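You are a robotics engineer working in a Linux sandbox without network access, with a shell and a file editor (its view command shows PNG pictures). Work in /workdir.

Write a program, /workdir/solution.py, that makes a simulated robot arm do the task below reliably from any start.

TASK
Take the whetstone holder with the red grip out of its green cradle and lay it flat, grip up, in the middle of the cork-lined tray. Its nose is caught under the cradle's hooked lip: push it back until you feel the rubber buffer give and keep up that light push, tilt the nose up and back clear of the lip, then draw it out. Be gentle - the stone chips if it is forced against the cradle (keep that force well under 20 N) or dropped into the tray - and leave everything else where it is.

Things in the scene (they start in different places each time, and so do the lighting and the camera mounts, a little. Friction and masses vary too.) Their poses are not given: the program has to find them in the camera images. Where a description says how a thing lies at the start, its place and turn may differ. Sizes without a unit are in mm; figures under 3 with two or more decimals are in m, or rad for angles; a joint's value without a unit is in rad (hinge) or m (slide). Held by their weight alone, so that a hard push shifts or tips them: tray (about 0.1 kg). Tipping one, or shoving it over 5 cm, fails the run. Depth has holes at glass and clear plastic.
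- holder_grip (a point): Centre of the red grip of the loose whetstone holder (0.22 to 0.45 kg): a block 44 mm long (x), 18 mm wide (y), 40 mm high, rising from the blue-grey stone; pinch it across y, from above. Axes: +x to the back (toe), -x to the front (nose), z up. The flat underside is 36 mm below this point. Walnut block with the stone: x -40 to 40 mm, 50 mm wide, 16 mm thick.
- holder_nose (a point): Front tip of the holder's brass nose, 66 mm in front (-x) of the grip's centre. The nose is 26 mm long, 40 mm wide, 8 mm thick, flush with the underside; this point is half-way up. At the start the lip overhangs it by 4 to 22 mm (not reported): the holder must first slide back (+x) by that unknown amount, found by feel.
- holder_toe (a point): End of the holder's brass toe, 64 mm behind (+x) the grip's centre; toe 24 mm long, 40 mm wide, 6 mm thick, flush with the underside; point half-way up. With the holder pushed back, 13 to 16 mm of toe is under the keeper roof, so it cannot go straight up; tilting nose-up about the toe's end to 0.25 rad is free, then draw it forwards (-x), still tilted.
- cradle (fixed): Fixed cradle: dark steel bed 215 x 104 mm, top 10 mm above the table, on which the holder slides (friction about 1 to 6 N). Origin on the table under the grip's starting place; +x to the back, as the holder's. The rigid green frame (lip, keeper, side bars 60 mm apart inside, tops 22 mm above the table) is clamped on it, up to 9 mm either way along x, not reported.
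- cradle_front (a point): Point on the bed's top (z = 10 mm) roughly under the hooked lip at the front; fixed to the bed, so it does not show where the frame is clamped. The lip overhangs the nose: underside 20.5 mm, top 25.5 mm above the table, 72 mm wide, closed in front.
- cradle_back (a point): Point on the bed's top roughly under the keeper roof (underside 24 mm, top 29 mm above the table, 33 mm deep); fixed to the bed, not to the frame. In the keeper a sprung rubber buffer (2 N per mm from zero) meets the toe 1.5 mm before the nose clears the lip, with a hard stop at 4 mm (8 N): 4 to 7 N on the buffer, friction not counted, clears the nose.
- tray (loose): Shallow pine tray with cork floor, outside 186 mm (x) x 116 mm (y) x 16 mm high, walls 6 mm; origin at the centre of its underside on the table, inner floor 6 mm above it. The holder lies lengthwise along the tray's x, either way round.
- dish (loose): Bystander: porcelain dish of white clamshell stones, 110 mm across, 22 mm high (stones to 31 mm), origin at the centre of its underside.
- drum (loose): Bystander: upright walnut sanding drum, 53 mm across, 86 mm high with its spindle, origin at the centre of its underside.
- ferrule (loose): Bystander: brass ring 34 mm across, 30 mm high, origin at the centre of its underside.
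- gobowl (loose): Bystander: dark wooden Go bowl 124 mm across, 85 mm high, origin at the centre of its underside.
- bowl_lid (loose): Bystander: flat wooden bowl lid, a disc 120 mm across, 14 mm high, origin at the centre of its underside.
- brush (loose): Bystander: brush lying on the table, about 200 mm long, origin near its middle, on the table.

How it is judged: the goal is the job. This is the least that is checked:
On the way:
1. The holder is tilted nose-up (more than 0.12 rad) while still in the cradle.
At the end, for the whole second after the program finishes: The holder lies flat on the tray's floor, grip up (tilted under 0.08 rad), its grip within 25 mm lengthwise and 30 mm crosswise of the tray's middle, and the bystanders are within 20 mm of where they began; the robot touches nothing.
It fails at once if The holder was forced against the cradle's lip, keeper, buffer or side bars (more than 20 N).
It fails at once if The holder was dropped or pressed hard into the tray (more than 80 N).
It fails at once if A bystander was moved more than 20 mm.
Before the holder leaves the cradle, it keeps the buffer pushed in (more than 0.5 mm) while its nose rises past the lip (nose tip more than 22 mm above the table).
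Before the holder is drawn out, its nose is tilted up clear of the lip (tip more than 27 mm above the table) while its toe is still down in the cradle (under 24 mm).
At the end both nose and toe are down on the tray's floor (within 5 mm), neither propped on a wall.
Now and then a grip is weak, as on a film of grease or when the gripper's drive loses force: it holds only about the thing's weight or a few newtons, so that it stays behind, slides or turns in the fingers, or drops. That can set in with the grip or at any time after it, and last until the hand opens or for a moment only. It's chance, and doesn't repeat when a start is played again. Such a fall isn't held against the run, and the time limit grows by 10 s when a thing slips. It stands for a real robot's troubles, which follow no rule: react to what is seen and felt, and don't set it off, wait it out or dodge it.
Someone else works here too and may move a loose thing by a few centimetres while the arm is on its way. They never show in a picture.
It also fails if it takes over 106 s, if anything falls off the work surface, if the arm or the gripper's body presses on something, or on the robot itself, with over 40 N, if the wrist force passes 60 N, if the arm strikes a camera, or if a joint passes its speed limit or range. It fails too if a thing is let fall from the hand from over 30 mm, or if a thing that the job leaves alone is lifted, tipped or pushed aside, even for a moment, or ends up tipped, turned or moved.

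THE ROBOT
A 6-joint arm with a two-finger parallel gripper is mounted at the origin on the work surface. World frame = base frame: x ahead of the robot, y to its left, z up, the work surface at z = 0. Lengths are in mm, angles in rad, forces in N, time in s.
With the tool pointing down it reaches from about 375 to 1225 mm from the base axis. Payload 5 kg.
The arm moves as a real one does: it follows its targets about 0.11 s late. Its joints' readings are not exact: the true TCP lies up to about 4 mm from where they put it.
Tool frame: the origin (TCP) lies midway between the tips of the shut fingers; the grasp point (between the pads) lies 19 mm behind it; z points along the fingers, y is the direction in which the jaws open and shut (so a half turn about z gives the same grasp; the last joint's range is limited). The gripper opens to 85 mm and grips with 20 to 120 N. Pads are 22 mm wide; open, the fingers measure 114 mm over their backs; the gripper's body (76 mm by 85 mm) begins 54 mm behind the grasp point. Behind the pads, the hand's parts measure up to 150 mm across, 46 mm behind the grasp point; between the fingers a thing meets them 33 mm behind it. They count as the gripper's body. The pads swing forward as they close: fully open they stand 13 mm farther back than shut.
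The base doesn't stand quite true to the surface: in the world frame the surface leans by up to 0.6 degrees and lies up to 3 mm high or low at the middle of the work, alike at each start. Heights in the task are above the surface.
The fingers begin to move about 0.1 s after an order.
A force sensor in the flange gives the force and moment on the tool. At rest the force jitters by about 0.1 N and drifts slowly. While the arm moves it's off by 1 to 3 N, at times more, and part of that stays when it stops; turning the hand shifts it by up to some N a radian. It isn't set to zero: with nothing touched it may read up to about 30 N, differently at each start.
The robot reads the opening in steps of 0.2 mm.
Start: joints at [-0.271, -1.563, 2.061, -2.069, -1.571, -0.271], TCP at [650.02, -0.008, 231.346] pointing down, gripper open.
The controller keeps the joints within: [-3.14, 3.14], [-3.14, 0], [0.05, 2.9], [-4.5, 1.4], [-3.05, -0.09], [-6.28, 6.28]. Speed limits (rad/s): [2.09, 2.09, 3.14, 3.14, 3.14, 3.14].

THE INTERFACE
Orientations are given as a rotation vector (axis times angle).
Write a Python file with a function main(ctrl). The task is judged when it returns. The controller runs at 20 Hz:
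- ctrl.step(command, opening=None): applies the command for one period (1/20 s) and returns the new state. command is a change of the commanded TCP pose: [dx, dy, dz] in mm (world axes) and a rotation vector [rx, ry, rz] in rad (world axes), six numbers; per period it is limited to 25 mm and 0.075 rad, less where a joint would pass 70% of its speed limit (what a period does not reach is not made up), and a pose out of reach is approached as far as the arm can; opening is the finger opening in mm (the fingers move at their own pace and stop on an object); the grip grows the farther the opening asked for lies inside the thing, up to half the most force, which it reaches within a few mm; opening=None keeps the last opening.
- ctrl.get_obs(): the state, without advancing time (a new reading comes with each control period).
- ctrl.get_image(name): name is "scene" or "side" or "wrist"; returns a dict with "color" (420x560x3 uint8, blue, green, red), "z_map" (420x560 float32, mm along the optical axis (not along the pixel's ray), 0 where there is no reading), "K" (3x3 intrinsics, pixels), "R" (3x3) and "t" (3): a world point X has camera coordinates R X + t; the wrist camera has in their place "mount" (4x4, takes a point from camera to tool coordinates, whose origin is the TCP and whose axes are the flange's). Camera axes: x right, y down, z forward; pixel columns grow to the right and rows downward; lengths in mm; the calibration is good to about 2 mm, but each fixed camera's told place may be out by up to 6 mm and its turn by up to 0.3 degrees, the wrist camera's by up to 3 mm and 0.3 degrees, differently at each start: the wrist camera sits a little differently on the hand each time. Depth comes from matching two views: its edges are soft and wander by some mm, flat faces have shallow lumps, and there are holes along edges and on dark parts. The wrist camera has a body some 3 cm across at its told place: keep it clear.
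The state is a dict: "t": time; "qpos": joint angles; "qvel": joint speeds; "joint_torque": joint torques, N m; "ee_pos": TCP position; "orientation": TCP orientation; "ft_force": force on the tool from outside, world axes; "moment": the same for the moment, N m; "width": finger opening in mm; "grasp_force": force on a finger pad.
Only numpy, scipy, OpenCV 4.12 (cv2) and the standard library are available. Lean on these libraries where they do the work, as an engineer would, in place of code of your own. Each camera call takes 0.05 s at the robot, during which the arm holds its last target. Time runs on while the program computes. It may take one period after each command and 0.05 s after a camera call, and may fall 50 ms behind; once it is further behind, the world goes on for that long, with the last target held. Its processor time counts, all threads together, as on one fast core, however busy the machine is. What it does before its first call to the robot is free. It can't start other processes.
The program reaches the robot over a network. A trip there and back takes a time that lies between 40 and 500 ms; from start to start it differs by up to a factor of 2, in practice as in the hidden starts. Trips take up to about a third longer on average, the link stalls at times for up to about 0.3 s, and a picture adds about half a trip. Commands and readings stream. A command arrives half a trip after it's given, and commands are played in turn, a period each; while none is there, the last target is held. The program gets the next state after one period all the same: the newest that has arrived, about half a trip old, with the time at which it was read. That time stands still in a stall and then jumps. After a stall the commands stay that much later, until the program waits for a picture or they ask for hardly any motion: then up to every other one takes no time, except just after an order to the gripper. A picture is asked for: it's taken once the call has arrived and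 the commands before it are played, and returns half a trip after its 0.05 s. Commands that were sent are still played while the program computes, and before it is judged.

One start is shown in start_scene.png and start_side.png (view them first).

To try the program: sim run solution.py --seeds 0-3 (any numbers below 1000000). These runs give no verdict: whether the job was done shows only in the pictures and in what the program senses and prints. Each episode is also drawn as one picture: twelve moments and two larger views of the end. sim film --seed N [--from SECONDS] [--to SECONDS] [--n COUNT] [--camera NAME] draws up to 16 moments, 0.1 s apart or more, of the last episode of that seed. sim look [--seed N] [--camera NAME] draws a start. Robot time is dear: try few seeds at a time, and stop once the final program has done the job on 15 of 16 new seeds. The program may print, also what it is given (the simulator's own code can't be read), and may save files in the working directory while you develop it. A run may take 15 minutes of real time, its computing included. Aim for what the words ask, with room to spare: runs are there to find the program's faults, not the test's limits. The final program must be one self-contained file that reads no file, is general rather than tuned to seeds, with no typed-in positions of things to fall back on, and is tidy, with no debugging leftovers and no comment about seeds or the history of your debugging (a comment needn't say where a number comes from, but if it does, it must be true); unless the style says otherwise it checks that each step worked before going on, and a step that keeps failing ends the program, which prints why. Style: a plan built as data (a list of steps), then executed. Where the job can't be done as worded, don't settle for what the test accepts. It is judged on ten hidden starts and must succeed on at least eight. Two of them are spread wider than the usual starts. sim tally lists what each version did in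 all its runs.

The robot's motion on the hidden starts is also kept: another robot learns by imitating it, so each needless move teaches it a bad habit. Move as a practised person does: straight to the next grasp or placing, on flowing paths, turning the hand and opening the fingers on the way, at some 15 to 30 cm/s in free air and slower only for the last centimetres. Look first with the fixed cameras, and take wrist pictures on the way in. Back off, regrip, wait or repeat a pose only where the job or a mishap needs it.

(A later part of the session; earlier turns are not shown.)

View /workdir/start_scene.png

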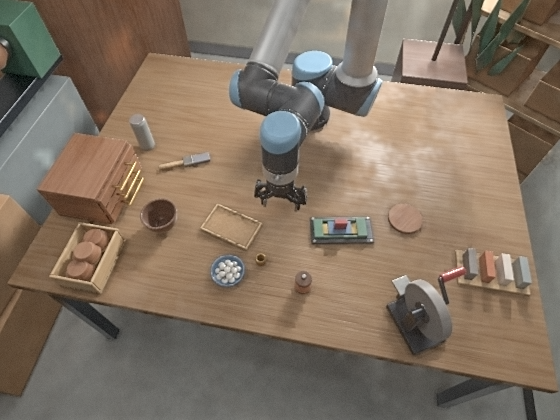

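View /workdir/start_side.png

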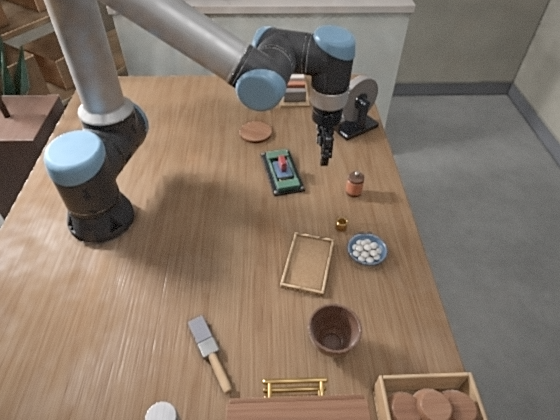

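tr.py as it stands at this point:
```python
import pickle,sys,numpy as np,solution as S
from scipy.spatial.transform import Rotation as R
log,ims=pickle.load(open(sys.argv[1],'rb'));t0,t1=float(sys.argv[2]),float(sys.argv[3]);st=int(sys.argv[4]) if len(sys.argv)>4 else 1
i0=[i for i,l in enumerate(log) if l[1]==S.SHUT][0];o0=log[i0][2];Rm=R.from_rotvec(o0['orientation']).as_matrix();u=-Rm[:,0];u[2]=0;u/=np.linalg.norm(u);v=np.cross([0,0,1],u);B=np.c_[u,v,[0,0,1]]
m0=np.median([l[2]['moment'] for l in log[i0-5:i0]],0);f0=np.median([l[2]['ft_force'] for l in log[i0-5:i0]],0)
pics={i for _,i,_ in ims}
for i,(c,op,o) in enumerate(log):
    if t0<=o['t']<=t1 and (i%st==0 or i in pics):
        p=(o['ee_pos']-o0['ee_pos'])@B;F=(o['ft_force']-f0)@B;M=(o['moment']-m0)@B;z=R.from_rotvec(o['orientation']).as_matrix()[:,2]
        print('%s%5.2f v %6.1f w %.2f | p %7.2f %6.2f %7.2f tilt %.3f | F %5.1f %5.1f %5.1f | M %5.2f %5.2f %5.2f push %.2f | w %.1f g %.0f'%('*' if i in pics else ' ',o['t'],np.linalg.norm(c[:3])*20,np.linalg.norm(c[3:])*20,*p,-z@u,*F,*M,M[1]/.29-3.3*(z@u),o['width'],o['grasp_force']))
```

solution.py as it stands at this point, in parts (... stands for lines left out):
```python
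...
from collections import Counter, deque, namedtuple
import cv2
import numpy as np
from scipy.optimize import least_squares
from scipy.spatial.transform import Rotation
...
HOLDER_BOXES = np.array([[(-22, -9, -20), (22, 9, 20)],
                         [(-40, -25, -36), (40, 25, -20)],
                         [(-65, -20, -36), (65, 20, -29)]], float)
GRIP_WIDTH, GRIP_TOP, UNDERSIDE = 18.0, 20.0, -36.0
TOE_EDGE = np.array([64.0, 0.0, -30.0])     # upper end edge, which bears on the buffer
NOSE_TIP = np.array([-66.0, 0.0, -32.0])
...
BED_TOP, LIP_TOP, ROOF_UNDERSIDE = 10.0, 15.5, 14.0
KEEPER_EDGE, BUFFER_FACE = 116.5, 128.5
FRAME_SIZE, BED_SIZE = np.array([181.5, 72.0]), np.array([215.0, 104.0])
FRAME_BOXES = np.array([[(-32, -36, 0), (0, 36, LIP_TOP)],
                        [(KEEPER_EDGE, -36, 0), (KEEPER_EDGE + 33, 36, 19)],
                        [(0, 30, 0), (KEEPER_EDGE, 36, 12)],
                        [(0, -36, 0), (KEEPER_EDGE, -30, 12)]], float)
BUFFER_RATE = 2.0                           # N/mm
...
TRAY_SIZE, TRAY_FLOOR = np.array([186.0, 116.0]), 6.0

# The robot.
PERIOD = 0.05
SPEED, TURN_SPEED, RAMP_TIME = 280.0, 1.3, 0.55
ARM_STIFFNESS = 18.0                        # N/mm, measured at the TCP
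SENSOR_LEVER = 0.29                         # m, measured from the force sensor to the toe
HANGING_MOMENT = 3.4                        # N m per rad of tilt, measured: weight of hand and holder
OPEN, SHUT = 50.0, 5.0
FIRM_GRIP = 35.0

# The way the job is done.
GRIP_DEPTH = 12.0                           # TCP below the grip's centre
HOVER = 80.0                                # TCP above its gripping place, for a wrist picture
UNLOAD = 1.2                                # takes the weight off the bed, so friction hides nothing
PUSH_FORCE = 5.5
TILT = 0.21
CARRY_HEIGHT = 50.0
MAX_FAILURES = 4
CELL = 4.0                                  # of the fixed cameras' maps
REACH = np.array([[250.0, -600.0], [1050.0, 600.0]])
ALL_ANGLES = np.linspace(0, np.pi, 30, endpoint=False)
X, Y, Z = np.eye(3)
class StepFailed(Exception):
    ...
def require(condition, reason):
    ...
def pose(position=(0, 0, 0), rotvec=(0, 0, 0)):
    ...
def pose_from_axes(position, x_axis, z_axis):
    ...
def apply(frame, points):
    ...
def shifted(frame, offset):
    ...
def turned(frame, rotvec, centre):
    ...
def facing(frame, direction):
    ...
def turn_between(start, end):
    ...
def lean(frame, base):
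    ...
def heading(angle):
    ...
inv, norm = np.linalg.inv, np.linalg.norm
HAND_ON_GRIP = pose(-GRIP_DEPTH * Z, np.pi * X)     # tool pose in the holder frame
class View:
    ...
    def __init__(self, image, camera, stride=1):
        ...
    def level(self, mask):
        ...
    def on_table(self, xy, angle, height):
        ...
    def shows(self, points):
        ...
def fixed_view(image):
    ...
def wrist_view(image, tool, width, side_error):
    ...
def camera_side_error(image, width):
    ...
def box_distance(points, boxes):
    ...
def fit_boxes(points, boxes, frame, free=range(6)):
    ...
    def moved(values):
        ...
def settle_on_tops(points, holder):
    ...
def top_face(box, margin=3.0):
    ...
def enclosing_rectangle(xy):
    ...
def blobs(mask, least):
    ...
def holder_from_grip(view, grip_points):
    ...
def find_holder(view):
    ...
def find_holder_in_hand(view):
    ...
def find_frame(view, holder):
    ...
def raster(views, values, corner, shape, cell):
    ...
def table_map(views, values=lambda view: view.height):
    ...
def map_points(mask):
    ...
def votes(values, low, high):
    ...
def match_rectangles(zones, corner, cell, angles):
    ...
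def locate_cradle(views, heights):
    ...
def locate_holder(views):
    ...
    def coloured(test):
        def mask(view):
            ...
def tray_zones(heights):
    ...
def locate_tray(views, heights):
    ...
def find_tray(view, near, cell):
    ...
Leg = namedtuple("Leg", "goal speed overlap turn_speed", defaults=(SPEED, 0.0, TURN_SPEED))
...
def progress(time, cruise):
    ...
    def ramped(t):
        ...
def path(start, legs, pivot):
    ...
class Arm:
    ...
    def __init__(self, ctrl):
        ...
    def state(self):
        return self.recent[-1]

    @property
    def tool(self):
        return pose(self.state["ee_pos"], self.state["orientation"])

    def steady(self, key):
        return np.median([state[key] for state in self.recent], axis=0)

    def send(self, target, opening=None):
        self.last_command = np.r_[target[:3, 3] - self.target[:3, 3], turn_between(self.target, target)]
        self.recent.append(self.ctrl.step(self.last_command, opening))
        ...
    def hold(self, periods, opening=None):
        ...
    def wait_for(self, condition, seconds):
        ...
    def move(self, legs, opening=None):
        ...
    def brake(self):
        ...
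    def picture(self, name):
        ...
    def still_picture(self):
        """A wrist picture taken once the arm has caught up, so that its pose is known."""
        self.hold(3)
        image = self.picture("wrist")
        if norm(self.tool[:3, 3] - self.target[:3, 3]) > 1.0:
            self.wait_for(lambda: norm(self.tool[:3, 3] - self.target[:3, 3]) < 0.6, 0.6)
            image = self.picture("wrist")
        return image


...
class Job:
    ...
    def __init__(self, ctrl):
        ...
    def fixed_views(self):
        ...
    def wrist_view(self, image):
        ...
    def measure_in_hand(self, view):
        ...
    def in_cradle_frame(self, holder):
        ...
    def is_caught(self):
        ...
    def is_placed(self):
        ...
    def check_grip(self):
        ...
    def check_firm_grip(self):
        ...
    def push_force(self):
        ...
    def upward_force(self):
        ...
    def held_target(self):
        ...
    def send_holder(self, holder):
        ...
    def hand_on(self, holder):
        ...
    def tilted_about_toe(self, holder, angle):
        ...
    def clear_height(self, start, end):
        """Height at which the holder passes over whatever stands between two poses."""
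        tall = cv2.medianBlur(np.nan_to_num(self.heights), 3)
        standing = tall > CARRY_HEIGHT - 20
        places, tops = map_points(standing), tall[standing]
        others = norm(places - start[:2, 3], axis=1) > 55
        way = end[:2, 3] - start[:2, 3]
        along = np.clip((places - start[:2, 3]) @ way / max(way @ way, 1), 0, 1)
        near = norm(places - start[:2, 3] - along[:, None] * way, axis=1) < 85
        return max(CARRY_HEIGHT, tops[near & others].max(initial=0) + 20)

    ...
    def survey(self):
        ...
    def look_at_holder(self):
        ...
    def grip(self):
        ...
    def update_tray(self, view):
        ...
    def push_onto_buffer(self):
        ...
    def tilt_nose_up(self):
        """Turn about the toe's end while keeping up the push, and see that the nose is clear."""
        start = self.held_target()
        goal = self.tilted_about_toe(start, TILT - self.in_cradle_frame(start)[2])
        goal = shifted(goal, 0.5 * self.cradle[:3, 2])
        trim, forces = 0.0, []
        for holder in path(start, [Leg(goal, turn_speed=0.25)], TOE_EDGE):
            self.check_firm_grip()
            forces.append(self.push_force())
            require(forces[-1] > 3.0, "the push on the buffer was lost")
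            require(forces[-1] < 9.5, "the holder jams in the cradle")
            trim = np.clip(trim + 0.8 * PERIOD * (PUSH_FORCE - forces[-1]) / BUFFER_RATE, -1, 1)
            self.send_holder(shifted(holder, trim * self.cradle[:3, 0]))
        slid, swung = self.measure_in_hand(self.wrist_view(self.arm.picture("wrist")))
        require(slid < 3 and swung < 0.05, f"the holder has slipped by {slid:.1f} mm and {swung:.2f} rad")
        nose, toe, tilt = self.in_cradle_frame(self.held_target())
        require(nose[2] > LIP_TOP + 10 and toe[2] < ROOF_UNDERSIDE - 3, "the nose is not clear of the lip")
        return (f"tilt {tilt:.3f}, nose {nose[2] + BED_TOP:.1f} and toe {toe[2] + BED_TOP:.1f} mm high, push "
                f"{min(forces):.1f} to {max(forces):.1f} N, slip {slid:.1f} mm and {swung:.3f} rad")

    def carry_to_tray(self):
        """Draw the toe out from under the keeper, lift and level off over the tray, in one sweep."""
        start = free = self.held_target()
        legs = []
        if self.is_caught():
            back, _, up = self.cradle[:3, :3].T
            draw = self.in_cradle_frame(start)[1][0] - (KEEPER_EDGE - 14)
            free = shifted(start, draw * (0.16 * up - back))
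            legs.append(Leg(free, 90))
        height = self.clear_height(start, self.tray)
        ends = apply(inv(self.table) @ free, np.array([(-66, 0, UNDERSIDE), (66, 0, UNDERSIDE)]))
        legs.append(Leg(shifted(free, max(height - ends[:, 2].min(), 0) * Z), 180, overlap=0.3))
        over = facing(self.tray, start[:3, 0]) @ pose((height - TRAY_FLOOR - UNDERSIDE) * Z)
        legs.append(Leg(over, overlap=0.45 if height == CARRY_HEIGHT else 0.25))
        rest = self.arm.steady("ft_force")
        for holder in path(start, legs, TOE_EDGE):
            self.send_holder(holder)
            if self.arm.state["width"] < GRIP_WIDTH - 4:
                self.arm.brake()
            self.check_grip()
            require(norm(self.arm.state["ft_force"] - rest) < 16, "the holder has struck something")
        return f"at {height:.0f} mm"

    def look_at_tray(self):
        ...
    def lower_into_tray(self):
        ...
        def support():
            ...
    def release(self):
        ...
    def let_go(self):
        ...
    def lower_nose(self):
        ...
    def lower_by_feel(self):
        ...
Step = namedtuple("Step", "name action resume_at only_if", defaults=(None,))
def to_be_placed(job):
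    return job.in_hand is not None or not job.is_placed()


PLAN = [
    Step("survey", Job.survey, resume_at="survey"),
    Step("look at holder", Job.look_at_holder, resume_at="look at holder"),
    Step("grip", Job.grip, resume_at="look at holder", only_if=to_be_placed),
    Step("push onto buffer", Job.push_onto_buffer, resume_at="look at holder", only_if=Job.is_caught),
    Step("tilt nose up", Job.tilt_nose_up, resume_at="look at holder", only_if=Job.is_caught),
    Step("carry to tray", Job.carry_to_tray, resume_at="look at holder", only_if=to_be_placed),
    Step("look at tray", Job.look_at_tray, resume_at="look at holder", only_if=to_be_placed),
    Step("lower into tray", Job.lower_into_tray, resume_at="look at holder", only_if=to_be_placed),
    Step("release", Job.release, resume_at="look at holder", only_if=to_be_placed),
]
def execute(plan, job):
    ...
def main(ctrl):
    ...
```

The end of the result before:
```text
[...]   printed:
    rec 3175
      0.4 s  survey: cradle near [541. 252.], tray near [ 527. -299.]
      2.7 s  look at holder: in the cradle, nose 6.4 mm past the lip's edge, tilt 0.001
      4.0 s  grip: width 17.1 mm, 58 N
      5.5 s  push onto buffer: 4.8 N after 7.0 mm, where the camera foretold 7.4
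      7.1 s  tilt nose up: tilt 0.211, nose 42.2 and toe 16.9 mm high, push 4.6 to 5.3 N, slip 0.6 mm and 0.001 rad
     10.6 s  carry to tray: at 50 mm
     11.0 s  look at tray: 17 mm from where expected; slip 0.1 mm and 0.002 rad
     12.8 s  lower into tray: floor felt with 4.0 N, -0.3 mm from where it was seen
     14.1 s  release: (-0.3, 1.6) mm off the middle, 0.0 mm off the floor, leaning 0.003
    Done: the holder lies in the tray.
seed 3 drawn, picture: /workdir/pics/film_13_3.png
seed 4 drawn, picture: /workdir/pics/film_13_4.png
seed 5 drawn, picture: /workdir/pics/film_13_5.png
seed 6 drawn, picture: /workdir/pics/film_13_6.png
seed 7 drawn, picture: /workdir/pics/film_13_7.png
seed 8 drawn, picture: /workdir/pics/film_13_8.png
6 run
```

```bash
cd /workdir; python3 tr.py data/r_63271.pkl 4.1 8.2 4; sed -i 's/^HANGING_MOMENT = 3.4 /HANGING_MOMENT = 3.1 /' solution.py
cat > mis.py <<'E'

# ---- development only: emulated mishaps. CASES: start id -> (step, period in step, opening, periods)
import json as _js
_step0=_Rec.step
_st={'phase':None,'n':0,'left':0,'done':False,'op':None}
def _wrap(s):
    def act(job):
        _st['phase']=s.name;_st['n']=0
        return s.action(job)
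    return s._replace(action=act)
PLAN[:]=[_wrap(s) for s in PLAN]
def _step(s,cmd,op=None):
    if 'case' not in _st: _st['case']=_js.load(open('/workdir/cases.json'))[str(int(abs(_st['f'])*1e4))];print('CASE',_st['case'])
    ph,n,opening,dur=_st['case']
    if op is not None: _st['op']=op
    if op==OPEN: _st['left']=0
    if not _st['done'] and _st['phase']==ph and _st['n']>=n and _st['op']==SHUT: _st['done']=True;_st['left']=dur;print('mishap at',s.c.get_obs()['t'])
    _st['n']+=1
    if _st['left']>0:
        _st['left']-=1;op=opening if _st['left'] else SHUT
    o=_step0(s,cmd,op)
    return _fake(o)
def _fake(o):
    if _st['done'] and _st['op']==SHUT and o['width']>16:
        _st.setdefault('g',[]).append(round(o['grasp_force'],1));o=dict(o,grasp_force=59.,width=min(o['width'],18))
    return o
_Rec.step=_step
_Rec.get_obs=lambda s:_fake(s.c.get_obs())
_m2=main
def main(ctrl):
    _st['f']=ctrl.get_obs()['ft_force'][0]
    try: _m2(ctrl)
    finally: print('true grip',_st.get('g',[])[:40:3])
E
cat > cases.json <<'E'
{"17627":["grip",0,17.7,9999],"4924":["tilt nose up",14,17.8,9999],"58784":["carry to tray",36,22,6],"147857":["carry to tray",9,22,5]}
E
cat solution.py rec.py mis.py > dev.py; sim run dev.py --seeds 1-4
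```

```text
* 4.17 v    0.0 w 0.00 | p    0.11  -0.26   -6.64 tilt -0.004 | F   0.4  -0.2   0.4 | M  0.01 -0.01 -0.00 push -0.06 | w 40.4 g 0
  4.24 v    0.0 w 0.00 | p    0.12  -0.29   -6.64 tilt -0.004 | F   0.5  -0.6   0.3 | M  0.01 -0.02 -0.01 push -0.08 | w 29.3 g 0
  4.45 v    0.7 w 0.03 | p    0.20  -0.57   -6.38 tilt -0.005 | F   0.7  -1.1   2.7 | M -0.10 -0.04 -0.01 push -0.17 | w 17.1 g 59
  4.64 v    4.4 w 0.15 | p    0.20  -0.56   -6.38 tilt -0.005 | F   0.6  -1.4   2.3 | M -0.15 -0.01  0.02 push -0.04 | w 17.1 g 58
  4.84 v    1.1 w 0.04 | p    0.11  -0.07   -6.31 tilt -0.004 | F   0.5  -0.5  -3.6 | M -0.01  0.01 -0.01 push 0.03 | w 17.1 g 58
  5.06 v   16.0 w 0.00 | p    0.05   0.37   -5.83 tilt -0.004 | F   0.3  -0.1  -3.8 | M  0.02 -0.01  0.02 push -0.05 | w 17.1 g 58
  5.24 v   35.0 w 0.00 | p    0.47   0.40   -5.74 tilt -0.004 | F  -0.6   0.1  -4.2 | M  0.01  0.05  0.03 push 0.18 | w 17.1 g 58
  5.44 v   30.9 w 0.00 | p    5.15   0.18   -5.71 tilt -0.004 | F   0.6  -0.5  -3.9 | M  0.01 -0.02  0.02 push -0.07 | w 17.1 g 58
  5.66 v    5.5 w 0.00 | p   12.30  -0.14   -5.67 tilt -0.004 | F   0.3  -1.0  -3.9 | M -0.02 -0.03  0.01 push -0.12 | w 17.1 g 58
  5.86 v    4.6 w 0.00 | p   16.08  -0.33   -5.65 tilt -0.004 | F  -2.5   0.1  -3.5 | M  0.03  0.71  0.06 push 2.43 | w 17.1 g 58
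  6.05 v    1.4 w 0.00 | p   16.84  -0.38   -5.65 tilt -0.004 | F  -3.7   0.2  -2.6 | M  0.09  1.10  0.08 push 3.79 | w 17.1 g 58
  6.26 v    0.6 w 0.00 | p   17.39  -0.41   -5.65 tilt -0.004 | F  -4.4   0.1  -2.0 | M  0.13  1.36  0.08 push 4.66 | w 17.1 g 58
  6.46 v    2.2 w 0.03 | p   17.59  -0.43   -5.65 tilt -0.003 | F  -5.2   0.1  -2.0 | M  0.14  1.46  0.11 push 5.02 | w 17.1 g 58
  6.65 v   11.0 w 0.16 | p   17.67  -0.43   -5.60 tilt -0.003 | F  -5.4   0.4  -2.4 | M  0.13  1.50  0.10 push 5.16 | w 17.1 g 58
  6.85 v   17.1 w 0.25 | p   17.91  -0.41   -4.73 tilt 0.011 | F  -4.9   0.3  -2.0 | M  0.15  1.41  0.10 push 4.91 | w 17.1 g 58
  7.04 v   17.3 w 0.25 | p   18.66  -0.43   -2.38 tilt 0.047 | F  -4.8   1.1  -1.9 | M  0.18  1.20  0.10 push 4.31 | w 17.1 g 58
  7.26 v   16.3 w 0.24 | p   19.96  -0.43    1.06 tilt 0.100 | F  -4.2   0.0  -2.9 | M  0.12  0.92  0.05 push 3.51 | w 17.1 g 58
  7.46 v    8.3 w 0.12 | p   21.32  -0.46    4.22 tilt 0.149 | F  -4.2   0.3  -3.2 | M  0.10  0.67  0.05 push 2.79 | w 17.1 g 58
  7.65 v    1.1 w 0.01 | p   22.55  -0.47    6.62 tilt 0.186 | F  -3.5  -0.2  -3.5 | M  0.08  0.47  0.02 push 2.24 | w 17.1 g 58
* 8.03 v    0.8 w 0.00 | p   23.34  -0.50    7.79 tilt 0.205 | F  -2.4   0.2  -3.3 | M  0.06  0.05 -0.02 push 0.83 | w 17.1 g 60
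  8.12 v   14.3 w 0.00 | p   23.33  -0.50    7.79 tilt 0.205 | F  -2.5   0.2  -3.6 | M  0.07  0.04 -0.02 push 0.80 | w 17.1 g 60
seed 1: ran (15.6 s, 0.26 s of it while the program computed)
  peaks (forces smoothed over 0.04 s; joint_speed as a share of its limit): {'wrist_N': 7.19, 'joint_speed': 0.48}
  printed:
    rec 17627
      0.5 s  survey: cradle near [470. 279.], tray near [ 451. -156.]
    CASE ['grip', 0, 17.7, 9999]
      3.0 s  look at holder: in the cradle, nose 14.3 mm past the lip's edge, tilt 0.002
    mishap at 3.8833
      4.3 s  grip: width 18.0 mm, 59 N
      6.0 s  push onto buffer: 4.7 N after 15.1 mm, where the camera foretold 15.2
      7.8 s  tilt nose up: tilt 0.217, nose 43.2 and toe 17.1 mm high, push 4.2 to 5.4 N, slip 0.5 mm and 0.007 rad
     10.9 s  carry to tray: at 50 mm
     11.4 s  look at tray: 7 mm from where expected; slip 0.0 mm and 0.002 rad
     12.7 s  lower into tray: floor felt with 4.4 N, -0.1 mm from where it was seen
     14.2 s  release: (-0.5, 0.3) mm off the middle, 0.0 mm off the floor, leaning 0.002
    Done: the holder lies in the tray.
    true grip [0.0, 0.0, 8.7, 8.4, 8.4, 8.4, 8.4, 8.4, 8.4, 8.4, 8.5, 8.6, 8.7, 8.7]
seed 2: ran (14.92 s, 0.25 s of it while the program computed)
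  peaks (forces smoothed over 0.04 s; joint_speed as a share of its limit): {'wrist_N': 6.4, 'joint_speed': 0.49}; upsets: ['tray was moved 19 mm at 9.7 s']
  printed:
    rec 4924
      0.4 s  survey: cradle near [617. 215.], tray near [ 659. -201.]
    CASE ['tilt nose up', 14, 17.8, 9999]
      2.9 s  look at holder: in the cradle, nose 9.9 mm past the lip's edge, tilt 0.001
      4.3 s  grip: width 17.1 mm, 59 N
      5.8 s  push onto buffer: 4.9 N after 10.2 mm, where the camera foretold 10.8
    mishap at 6.5167
      7.5 s  tilt nose up: tilt 0.217, nose 43.2 and toe 17.1 mm high, push 4.5 to 5.3 N, slip 0.2 mm and 0.007 rad
     10.4 s  carry to tray: at 50 mm
     10.7 s  look at tray: 23 mm from where expected; slip 0.0 mm and 0.002 rad
     12.2 s  lower into tray: floor felt with 3.7 N, -0.0 mm from where it was seen
     13.5 s  release: (-0.7, 0.1) mm off the middle, 0.1 mm off the floor, leaning 0.001
    Done: the holder lies in the tray.
    true grip [59.3, 59.1, 10.8, 10.8, 10.8, 10.7, 10.7, 10.6, 10.8, 10.8, 10.8, 10.8, 10.8, 10.8]
seed 3: ran (23.41 s, 0.27 s of it while the program computed)
  peaks (forces smoothed over 0.04 s; joint_speed as a share of its limit): {'wrist_N': 11.07, 'joint_speed': 0.52}; upsets: ['tray was moved 25 mm at 12.9 s']
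  printed:
    rec 58784
      0.4 s  survey: cradle near [448. 214.], tray near [ 548. -225.]
    CASE ['carry to tray', 36, 22, 6]
      2.6 s  look at holder: in the cradle, nose 18.2 mm past the lip's edge, tilt 0.001
      4.0 s  grip: width 17.1 mm, 59 N
      4.4 s  push onto buffer FAILED: the grip has gone weak
      6.2 s  look at holder: in the cradle, nose 18.1 mm past the lip's edge, tilt -0.002
      7.5 s  grip: width 17.1 mm, 59 N
      9.1 s  push onto buffer: 4.7 N after 18.3 mm, where the camera foretold 19.0
     10.7 s  tilt nose up: tilt 0.208, nose 43.2 and toe 18.2 mm high, push 4.5 to 5.4 N, slip 0.1 mm and 0.002 rad
    mishap at 12.5083
     13.3 s  carry to tray FAILED: the holder has slipped out of the fingers
     16.2 s  look at holder: free at [485.  30.  39.], leaning 0.004
     17.3 s  grip: width 18.0 mm, 59 N
     19.2 s  carry to tray: at 50 mm
     19.5 s  look at tray: 10 mm from where expected; slip 0.2 mm and 0.008 rad
     20.7 s  lower into tray: floor felt with 16.0 N, +0.2 mm from where it was seen
     22.0 s  release: (-2.5, -0.6) mm off the middle, 0.2 mm off the floor, leaning 0.001
    Done: the holder lies in the tray.
    true grip [59.1, 59.1, 0.0, 0.0, 0.0, 0.0, 59.0, 59.0, 59.1, 59.1, 59.1, 59.1, 59.1, 59.1]
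seed 4: ran (16.22 s, 0.28 s of it while the program computed)
  peaks (forces smoothed over 0.04 s; joint_speed as a share of its limit): {'wrist_N': 6.36, 'joint_speed': 0.45}
  printed:
    rec 147857
      0.5 s  survey: cradle near [538. 126.], tray near [ 657. -197.]
    CASE ['carry to tray', 9, 22, 5]
      3.2 s  look at holder: in the cradle, nose 19.9 mm past the lip's edge, tilt -0.001
      4.8 s  grip: width 17.3 mm, 59 N
      6.8 s  push onto buffer: 4.8 N after 20.9 mm, where the camera foretold 20.8
      8.5 s  tilt nose up: tilt 0.212, nose 42.7 and toe 17.3 mm high, push 4.8 to 5.5 N, slip 0.4 mm and 0.002 rad
    mishap at 8.9667
     11.3 s  carry to tray: at 59 mm
     11.8 s  look at tray: 8 mm from where expected; slip 12.5 mm and 0.079 rad
     13.3 s  lower into tray: floor felt with 6.1 N, +0.1 mm from where it was seen
     14.8 s  release: (-0.3, 0.3) mm off the middle, -0.0 mm off the floor, leaning 0.003
    Done: the holder lies in the tray.
    true grip [58.6, 58.7, 0.0, 0.0, 61.4, 61.4, 61.4, 61.4, 61.3, 61.3, 61.3, 61.3, 61.3, 61.3]
seed 1 drawn, picture: /workdir/pics/film_17_1.png
seed 2 drawn, picture: /workdir/pics/film_17_2.png
seed 3 drawn, picture: /workdir/pics/film_17_3.png
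seed 4 drawn, picture: /workdir/pics/film_17_4.png
4 run
```

```bash
cd /workdir; python3 tr.py data/r_58784.pkl 3.8 5.2; cat > t3.py <<'E'
import pickle,glob,numpy as np,solution as S,cv2
np.set_printoptions(precision=1,suppress=True)
out=[]
for f in sorted(glob.glob('data/r_*.pkl')):
    log,ims=pickle.load(open(f,'rb'));im=[i for n,_,i in ims if n=='wrist'][0];o=im['obs'];T=S.pose(o['ee_pos'],o['orientation'])
    e=S.camera_side_error(im,o['width']);v=S.wrist_view(im,T,o['width'],e);h=S.find_holder(v);c=S.find_frame(v,h);l=S.facing(S.inv(c)@h,S.X)
    print(f,'side %.1f'%e,l[:3,3],S.turn_between(np.eye(4),l)*1000,[np.round(v.shows(S.apply(h,S.top_face(b))),2).tolist() for b in S.HOLDER_BOXES[:2]],[round(v.shows(S.apply(c,S.top_face(b)))[0],2) for b in S.FRAME_BOXES[:2]])
    I=cv2.resize(im['color'],None,fx=2,fy=2)
    for fr,B in((h,S.HOLDER_BOXES[:2]),(c,S.FRAME_BOXES)):
      for b in B:
        P=S.apply(S.inv(v.camera)@fr,np.array([(b[i,0],b[j,1],b[1,2]) for i,j in((0,0),(0,1),(1,1),(1,0))]));uv=(P@v.K.T)[:,:2]/P[:,2:]*2+.5
        cv2.polylines(I,[np.int32(uv*16)],True,(0,255,255),1,cv2.LINE_AA,4)
    out.append(I[140:680,420:780])
while len(out)%4: out.append(out[0]*0)
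cv2.imwrite('m.png',np.vstack([np.hstack(out[i:i+4]) for i in range(0,len(out),4)]))
E
python3 t3.py
```

View /workdir/m.png

```text
  3.85 v    0.0 w 0.00 | p    0.04  -0.21   -4.86 tilt -0.001 | F   0.1   0.5   0.1 | M  0.00 -0.01 -0.01 push -0.02 | w 29.3 g 0
  3.90 v    0.0 w 0.00 | p    0.04  -0.22   -4.86 tilt -0.001 | F   0.2   0.5   0.2 | M -0.00 -0.00 -0.01 push -0.02 | w 21.8 g 0
  3.95 v    0.0 w 0.00 | p    0.04  -0.44   -4.69 tilt -0.001 | F   0.7   0.8  -2.4 | M  0.27 -0.10  0.00 push -0.35 | w 17.1 g 59
  4.00 v    0.3 w 0.00 | p    0.04  -0.42   -4.72 tilt -0.001 | F   0.7  -0.6   2.2 | M -0.16 -0.03 -0.00 push -0.11 | w 17.1 g 60
  4.05 v    2.2 w 0.00 | p    0.04  -0.42   -4.72 tilt -0.001 | F   0.6  -0.2   2.0 | M -0.10 -0.04 -0.00 push -0.14 | w 17.1 g 60
  4.10 v    4.9 w 0.01 | p    0.04  -0.42   -4.72 tilt -0.001 | F   0.7  -0.2   2.0 | M -0.10 -0.04 -0.00 push -0.13 | w 17.1 g 60
  4.14 v    7.1 w 0.01 | p    0.04  -0.42   -4.72 tilt -0.001 | F   0.6  -0.5   1.9 | M -0.13 -0.04 -0.01 push -0.16 | w 17.1 g 60
  4.20 v    7.5 w 0.01 | p    0.04  -0.39   -4.71 tilt -0.001 | F   0.5  -1.0   0.5 | M -0.24 -0.03 -0.01 push -0.11 | w 17.1 g 60
  4.25 v    6.0 w 0.01 | p    0.03  -0.26   -4.70 tilt -0.001 | F   0.6  -0.2  -2.8 | M -0.08 -0.01 -0.01 push -0.03 | w 17.3 g 47
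  4.29 v    3.4 w 0.01 | p    0.03   0.00   -4.70 tilt -0.001 | F   0.4  -0.3  -2.6 | M -0.06 -0.00 -0.01 push -0.01 | w 17.5 g 37
  4.34 v    1.0 w 0.00 | p    0.03   0.28   -4.57 tilt -0.001 | F   0.1   0.2  -2.5 | M -0.09 -0.00 -0.01 push -0.01 | w 17.5 g 35
  4.40 v    0.0 w 0.00 | p    0.03   0.55   -4.31 tilt -0.001 | F   0.1   0.1  -2.1 | M -0.09 -0.00 -0.01 push -0.01 | w 17.5 g 35
  4.45 v    0.0 w 0.00 | p    0.03   0.74   -4.09 tilt -0.001 | F   0.1   0.3  -1.9 | M -0.08 -0.00 -0.01 push -0.01 | w 17.5 g 35
  4.50 v    0.0 w 0.00 | p    0.03   0.89   -3.93 tilt -0.001 | F   0.1   0.4  -2.0 | M -0.07 -0.00 -0.01 push -0.01 | w 17.5 g 34
  4.53 v    0.0 w 0.00 | p    0.04   0.95   -3.87 tilt -0.001 | F   0.1   0.4  -2.0 | M -0.08  0.00 -0.01 push 0.00 | w 17.5 g 34
* 4.83 v    0.0 w 0.00 | p    0.03   1.03   -3.78 tilt -0.001 | F   0.2   0.2  -1.9 | M -0.08 -0.01 -0.01 push -0.02 | w 17.5 g 34
  4.88 v    0.0 w 0.00 | p    0.03   1.03   -3.78 tilt -0.001 | F   0.3   0.1  -2.0 | M -0.09 -0.01 -0.02 push -0.04 | w 17.5 g 34
  4.92 v    0.0 w 0.00 | p    0.03   1.03   -3.78 tilt -0.001 | F   0.2   0.3  -2.0 | M -0.10 -0.01 -0.01 push -0.04 | w 17.5 g 34
  4.97 v    0.0 w 0.00 | p    0.03   1.03   -3.78 tilt -0.001 | F   0.3   0.2  -1.9 | M -0.09 -0.02 -0.01 push -0.07 | w 17.5 g 34
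  5.02 v    0.0 w 0.00 | p    0.03   0.99   -3.75 tilt -0.001 | F   0.1   0.3   0.6 | M -0.00 -0.01 -0.01 push -0.04 | w 21.1 g 0
  5.07 v    2.6 w 0.00 | p    0.03   0.91   -3.69 tilt -0.001 | F  -0.0  -0.1   0.8 | M  0.00 -0.00 -0.01 push -0.02 | w 28.4 g 0
  5.12 v   18.0 w 0.00 | p    0.03   0.89   -3.67 tilt -0.001 | F   0.0  -0.1   0.7 | M  0.00 -0.00 -0.00 push -0.02 | w 35.7 g 0
  5.17 v   46.3 w 0.00 | p    0.03   0.88   -3.66 tilt -0.001 | F   0.0   0.2   0.6 | M  0.01 -0.00 -0.01 push -0.01 | w 44.4 g 0
data/r_147857.pkl side 0.8 [46.1  1.5 36. ] [-1.1 -0.6  1. ] [[0.99, 0.0], [0.63, 0.0]] [np.float64(1.0), np.float64(0.86)]
data/r_17627.pkl side -1.4 [51.7 -0.  36.1] [ -1.1   1.6 -17.8] [[0.98, 0.0], [0.65, 0.0]] [np.float64(1.0), np.float64(1.0)]
data/r_27110.pkl side 1.5 [60.4  1.9 36.1] [  1.9  -0.2 -10.6] [[1.0, 0.0], [0.59, 0.01]] [np.float64(1.0), np.float64(0.88)]
data/r_3175.pkl side -0.4 [59.6 -0.7 35.9] [  2.7   1.4 -26.7] [[0.99, 0.0], [0.67, 0.0]] [np.float64(1.0), np.float64(0.88)]
data/r_34833.pkl side -0.2 [47.  -0.8 36. ] [  1.3   0.2 -18.6] [[1.0, 0.0], [0.62, 0.0]] [np.float64(1.0), np.float64(0.84)]
data/r_4924.pkl side 0.8 [56.2 -0.4 36.1] [0.6 0.6 4.9] [[0.99, 0.0], [0.65, 0.0]] [np.float64(1.0), np.float64(0.9)]
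data/r_58784.pkl side 0.8 [47.8 -1.1 36.2] [ 3.1  1.3 -3.2] [[1.0, 0.0], [0.65, 0.0]] [np.float64(1.0), np.float64(0.89)]
data/r_63271.pkl side 1.5 [48.8 -0.4 35.9] [-3.2 -0.1 44.1] [[1.0, 0.0], [0.62, 0.01]] [np.float64(1.0), np.float64(0.89)]
```

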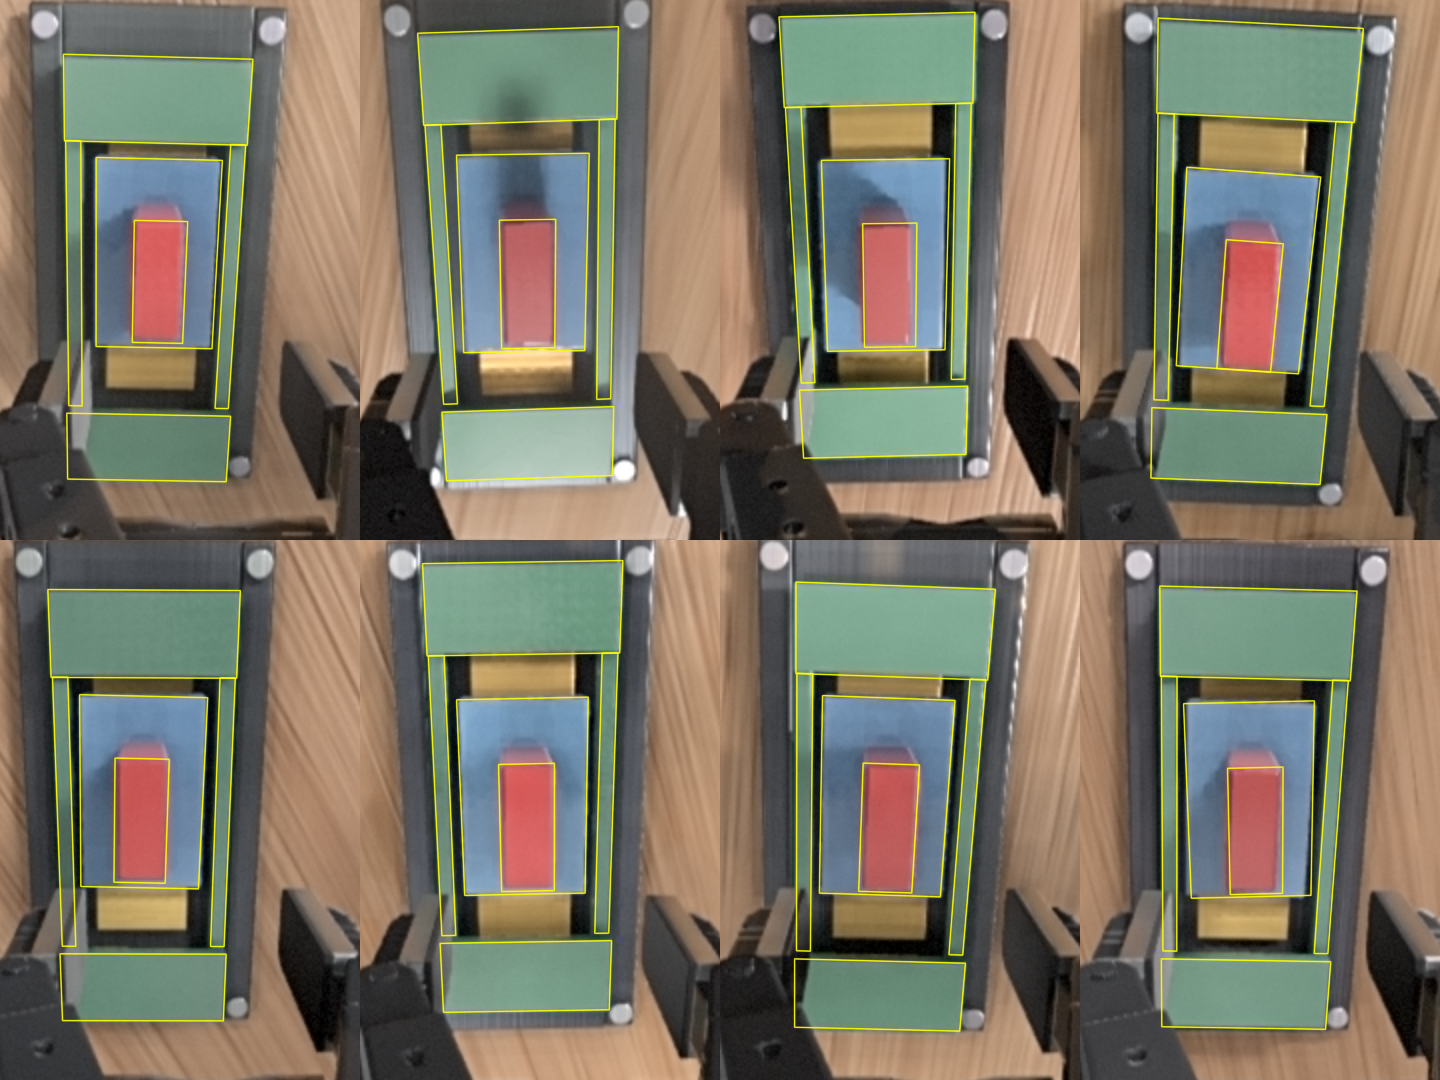

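```bash
cd /workdir; python3 - <<'E'
s=open('solution.py').read()
def rep(a,b):
    global s
    assert s.count(a)==1,a
    s=s.replace(a,b)
rep("FIRM_GRIP = 35.0","FIRM_GRIP = 45.0                            # a sound grip reads about 60")
rep('''            require(forces[-1] > 3.0, "the push on the buffer was lost")
''','''            below_lip = self.in_cradle_frame(self.arm.tool @ self.in_hand)[0][2] < LIP_TOP - 4
            require(forces[-1] > (3.2 if below_lip else 2.0), "the push on the buffer was lost")
''')
rep("trim + 0.8 * PERIOD","trim + 1.2 * PERIOD")
rep('''        if norm(self.tool[:3, 3] - self.target[:3, 3]) > 1.0:
            self.wait_for(lambda: norm(self.tool[:3, 3] - self.target[:3, 3]) < 0.6, 0.6)
            image = self.picture("wrist")
''','''        if not self.on_target():
            if not self.wait_for(self.on_target, 0.8):
                self.target = self.tool     # the controller has cut some command short
            image = self.picture("wrist")
''')
rep('''    def steady(''','''    def on_target(self):
        return norm((self.tool - self.target)[:3, 3]) < 1.0 and norm(turn_between(self.tool, self.target)) < 0.006

    def steady(''')
rep('''        others = norm(places - start[:2, 3], axis=1) > 55
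''','''        local = apply(inv(self.cradle), np.c_[places, tops])
        others = (abs(local[:, 0] - KEEPER_EDGE / 2) > BED_SIZE[0] / 2) | (abs(local[:, 1]) > BED_SIZE[1] / 2)
''')
rep("overlap=0.45 if height == CARRY_HEIGHT else 0.25","overlap=0.45 if height < CARRY_HEIGHT + 15 else 0.25")
open('solution.py','w').write(s)
E
cat > cases.json <<'E'
{"17627":["push onto buffer",12,19.5,9999],"4924":["tilt nose up",20,19.5,9999],"27110":["carry to tray",4,19.5,9999],"63271":["carry to tray",41,19.5,9999],"34833":["tilt nose up",6,21,4],"3175":["carry to tray",20,19.5,9999]}
E
sed -i 's/^def _fake(o):/def _fake(o):/; s/_st\[.left.\]-=1;op=opening if _st\[.left.\] else SHUT/_st["left"]-=1;op=opening if _st["left"] else SHUT\n        if dur>999 and ph=="carry to tray" and _st["left"]<dur-8: _st["left"]=0;op=SHUT/' mis.py
cat solution.py rec.py mis.py > dev.py; sim run dev.py --seeds 1-2;  sim run dev.py --seeds 5-8
```

```text
seed 1: ran (20.86 s, 0.23 s of it while the program computed)
  peaks (forces smoothed over 0.04 s; joint_speed as a share of its limit): {'wrist_N': 9.84, 'joint_speed': 0.48}
  printed:
    rec 17627
      0.5 s  survey: cradle near [470. 279.], tray near [ 451. -156.]
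    CASE ['push onto buffer', 12, 19.5, 9999]
      3.0 s  look at holder: in the cradle, nose 14.3 mm past the lip's edge, tilt 0.002
      4.4 s  grip: width 17.1 mm, 59 N
    mishap at 5.0167
      6.5 s  push onto buffer FAILED: the holder stays behind in the fingers
      8.6 s  look at holder: in the cradle, nose 9.7 mm past the lip's edge, tilt 0.000
      9.8 s  grip: width 18.0 mm, 59 N
     11.4 s  push onto buffer: 4.8 N after 10.1 mm, where the camera foretold 10.6
     13.2 s  tilt nose up: tilt 0.213, nose 42.6 and toe 17.1 mm high, push 4.6 to 5.4 N, slip 0.5 mm and 0.003 rad
     16.1 s  carry to tray: at 50 mm
     16.6 s  look at tray: 6 mm from where expected; slip 0.2 mm and 0.003 rad
     18.0 s  lower into tray: floor felt with 3.2 N, -0.1 mm from where it was seen
     19.4 s  release: (-0.4, -1.5) mm off the middle, 0.0 mm off the floor, leaning 0.001
    Done: the holder lies in the tray.
    true grip [58.6, 58.6, 25.6, 0.0, 0.0, 0.0, 0.0, 0.0, 0.0, 0.0, 0.0, 0.0, 0.0, 57.3]
seed 2: ran (23.59 s, 0.24 s of it while the program computed)
  peaks (forces smoothed over 0.04 s; joint_speed as a share of its limit): {'wrist_N': 8.01, 'joint_speed': 0.49}; upsets: ['tray was moved 19 mm at 18.4 s']
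  printed:
    rec 4924
      0.4 s  survey: cradle near [617. 215.], tray near [ 659. -201.]
    CASE ['tilt nose up', 20, 19.5, 9999]
      2.9 s  look at holder: in the cradle, nose 9.8 mm past the lip's edge, tilt 0.001
      4.3 s  grip: width 17.1 mm, 59 N
      4.7 s  push onto buffer FAILED: the grip has gone weak
      6.5 s  look at holder: in the cradle, nose 9.9 mm past the lip's edge, tilt -0.001
      7.8 s  grip: width 17.1 mm, 59 N
      9.2 s  push onto buffer: 4.7 N after 10.2 mm, where the camera foretold 10.7
    mishap at 10.2583
     10.6 s  tilt nose up FAILED: the push on the buffer was lost
     12.6 s  look at holder: in the cradle, nose 3.1 mm past the lip's edge, tilt 0.122
     13.7 s  grip: width 18.0 mm, 59 N
     15.0 s  push onto buffer: 4.7 N after 4.4 mm, where the camera foretold 4.7
     16.1 s  tilt nose up: tilt 0.222, nose 43.3 and toe 16.6 mm high, push 4.1 to 5.2 N, slip 0.5 mm and 0.012 rad
     19.0 s  carry to tray: at 50 mm
     19.4 s  look at tray: 23 mm from where expected; slip 0.0 mm and 0.001 rad
     20.8 s  lower into tray: floor felt with 4.2 N, -0.0 mm from where it was seen
     22.2 s  release: (-0.6, 1.0) mm off the middle, 0.0 mm off the floor, leaning 0.003
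    Done: the holder lies in the tray.
    true grip [58.7, 58.6, 0.0, 0.0, 0.0, 58.5, 58.5, 58.5, 58.5, 58.5, 58.6, 58.7, 58.8, 58.8]
seed 1 drawn, picture: /workdir/pics/film_19_1.png
seed 2 drawn, picture: /workdir/pics/film_19_2.png
2 run
seed 5: ran (14.22 s, 0.29 s of it while the program computed)
  peaks (forces smoothed over 0.04 s; joint_speed as a share of its limit): {'wrist_N': 12.54, 'joint_speed': 0.48}
  printed:
    rec 27110
      0.5 s  survey: cradle near [660. 152.], tray near [542. -87.]
    CASE ['carry to tray', 4, 19.5, 9999]
      2.7 s  look at holder: in the cradle, nose 5.5 mm past the lip's edge, tilt -0.000
      4.1 s  grip: width 17.3 mm, 58 N
      5.5 s  push onto buffer: 5.0 N after 6.1 mm, where the camera foretold 6.4
      7.1 s  tilt nose up: tilt 0.207, nose 42.6 and toe 17.8 mm high, push 5.0 to 5.5 N, slip 0.2 mm and 0.003 rad
    mishap at 7.3333
      9.5 s  carry to tray: at 53 mm
      9.9 s  look at tray: 13 mm from where expected; slip 20.7 mm and 0.021 rad
     11.5 s  lower into tray: floor felt with 5.5 N, +0.0 mm from where it was seen
     12.8 s  release: (-2.7, -0.4) mm off the middle, 0.1 mm off the floor, leaning 0.004
    Done: the holder lies in the tray.
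    true grip [59.1, 58.8, 0.0, 0.0, 0.0, 59.0, 58.8, 60.0, 60.3, 60.3, 60.2, 60.2, 60.2, 60.2]
seed 6: ran (22.3 s, 0.22 s of it while the program computed)
  peaks (forces smoothed over 0.04 s; joint_speed as a share of its limit): {'wrist_N': 9.41, 'joint_speed': 0.5}
  printed:
    rec 63271
      0.4 s  survey: cradle near [623. 249.], tray near [ 510. -112.]
    CASE ['carry to tray', 41, 19.5, 9999]
      3.0 s  look at holder: in the cradle, nose 17.1 mm past the lip's edge, tilt -0.000
      4.3 s  grip: width 17.1 mm, 51 N
      6.3 s  push onto buffer: 4.8 N after 17.3 mm, where the camera foretold 18.1
      8.0 s  tilt nose up: tilt 0.215, nose 42.6 and toe 16.8 mm high, push 3.9 to 5.3 N, slip 0.6 mm and 0.005 rad
    mishap at 10.0417
     10.8 s  carry to tray: at 50 mm
     11.3 s  look at tray FAILED: the holder has slipped out of the fingers
     12.6 s  look at holder FAILED: no upright holder is seen under the hand
     14.4 s  look at holder: free at [545. -17.  54.], leaning 0.199
     16.0 s  grip: width 18.0 mm, 59 N
     17.4 s  carry to tray: at 50 mm
     17.8 s  look at tray: 13 mm from where expected; slip 0.8 mm and 0.002 rad
     19.5 s  lower into tray: floor felt with 3.8 N, -0.3 mm from where it was seen
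     20.9 s  release: (-0.4, 0.1) mm off the middle, -0.1 mm off the floor, leaning 0.003
    Done: the holder lies in the tray.
    true grip [58.2, 58.2, 0.0, 0.0, 0.0, 0.0, 0.0, 58.7, 58.6, 58.6, 58.6, 58.6, 58.6, 58.6]
seed 7: ran (20.61 s, 0.29 s of it while the program computed)
  peaks (forces smoothed over 0.04 s; joint_speed as a share of its limit): {'wrist_N': 12.11, 'joint_speed': 0.47}
  printed:
    rec 34833
      0.4 s  survey: cradle near [528. 160.], tray near [ 590. -249.]
    CASE ['tilt nose up', 6, 21, 4]
      3.1 s  look at holder: in the cradle, nose 19.0 mm past the lip's edge, tilt 0.000
      4.8 s  grip: width 17.1 mm, 59 N
      6.6 s  push onto buffer: 4.7 N after 19.4 mm, where the camera foretold 19.9
    mishap at 6.8583
      7.2 s  tilt nose up FAILED: the push on the buffer was lost
      9.0 s  look at holder: in the cradle, nose 2.2 mm past the lip's edge, tilt -0.001
     10.2 s  grip: width 18.0 mm, 59 N
     11.4 s  push onto buffer: 4.7 N after 2.5 mm, where the camera foretold 3.1
     13.2 s  tilt nose up: tilt 0.211, nose 42.8 and toe 17.6 mm high, push 4.6 to 5.3 N, slip 0.3 mm and 0.001 rad
     16.1 s  carry to tray: at 50 mm
     16.5 s  look at tray: 12 mm from where expected; slip 0.1 mm and 0.002 rad
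     17.8 s  lower into tray: floor felt with 4.9 N, +0.0 mm from where it was seen
     19.2 s  release: (-2.4, 1.1) mm off the middle, 0.1 mm off the floor, leaning 0.003
    Done: the holder lies in the tray.
    true grip [59.1, 59.1, 0.0, 59.8, 0.0, 60.2, 59.3, 59.1, 59.1, 59.2, 59.3, 59.4, 59.4, 59.4]
seed 8: ran (21.29 s, 0.23 s of it while the program computed)
  peaks (forces smoothed over 0.04 s; joint_speed as a share of its limit): {'wrist_N': 8.77, 'joint_speed': 0.54}; upsets: ['tray was moved 16 mm at 15.8 s']
  printed:
    rec 3175
      0.4 s  survey: cradle near [541. 252.], tray near [ 527. -299.]
    CASE ['carry to tray', 20, 19.5, 9999]
      2.7 s  look at holder: in the cradle, nose 6.4 mm past the lip's edge, tilt 0.002
      4.0 s  grip: width 17.1 mm, 58 N
      5.4 s  push onto buffer: 4.7 N after 7.0 mm, where the camera foretold 7.3
      7.0 s  tilt nose up: tilt 0.214, nose 42.3 and toe 16.7 mm high, push 4.5 to 5.3 N, slip 0.6 mm and 0.004 rad
    mishap at 8.0417
      8.9 s  carry to tray FAILED: the holder has slipped out of the fingers
     10.4 s  look at holder FAILED: no upright holder is seen under the hand
     12.2 s  look at holder: free at [546. 230.  60.], leaning 0.150
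     13.6 s  grip: width 18.0 mm, 59 N
     16.5 s  carry to tray: at 50 mm
     16.8 s  look at tray: 17 mm from where expected; slip 0.4 mm and 0.000 rad
     18.5 s  lower into tray: floor felt with 4.2 N, -0.3 mm from where it was seen
     19.9 s  release: (-0.1, 0.5) mm off the middle, -0.1 mm off the floor, leaning 0.003
    Done: the holder lies in the tray.
    true grip [58.8, 58.8, 0.0, 0.0, 0.0, 0.0, 59.0, 58.5, 58.5, 58.5, 58.5, 58.5, 58.4, 58.4]
seed 5 drawn, picture: /workdir/pics/film_23_5.png
seed 6 drawn, picture: /workdir/pics/film_23_6.png
seed 7 drawn, picture: /workdir/pics/film_23_7.png
seed 8 drawn, picture: /workdir/pics/film_23_8.png
4 run
```

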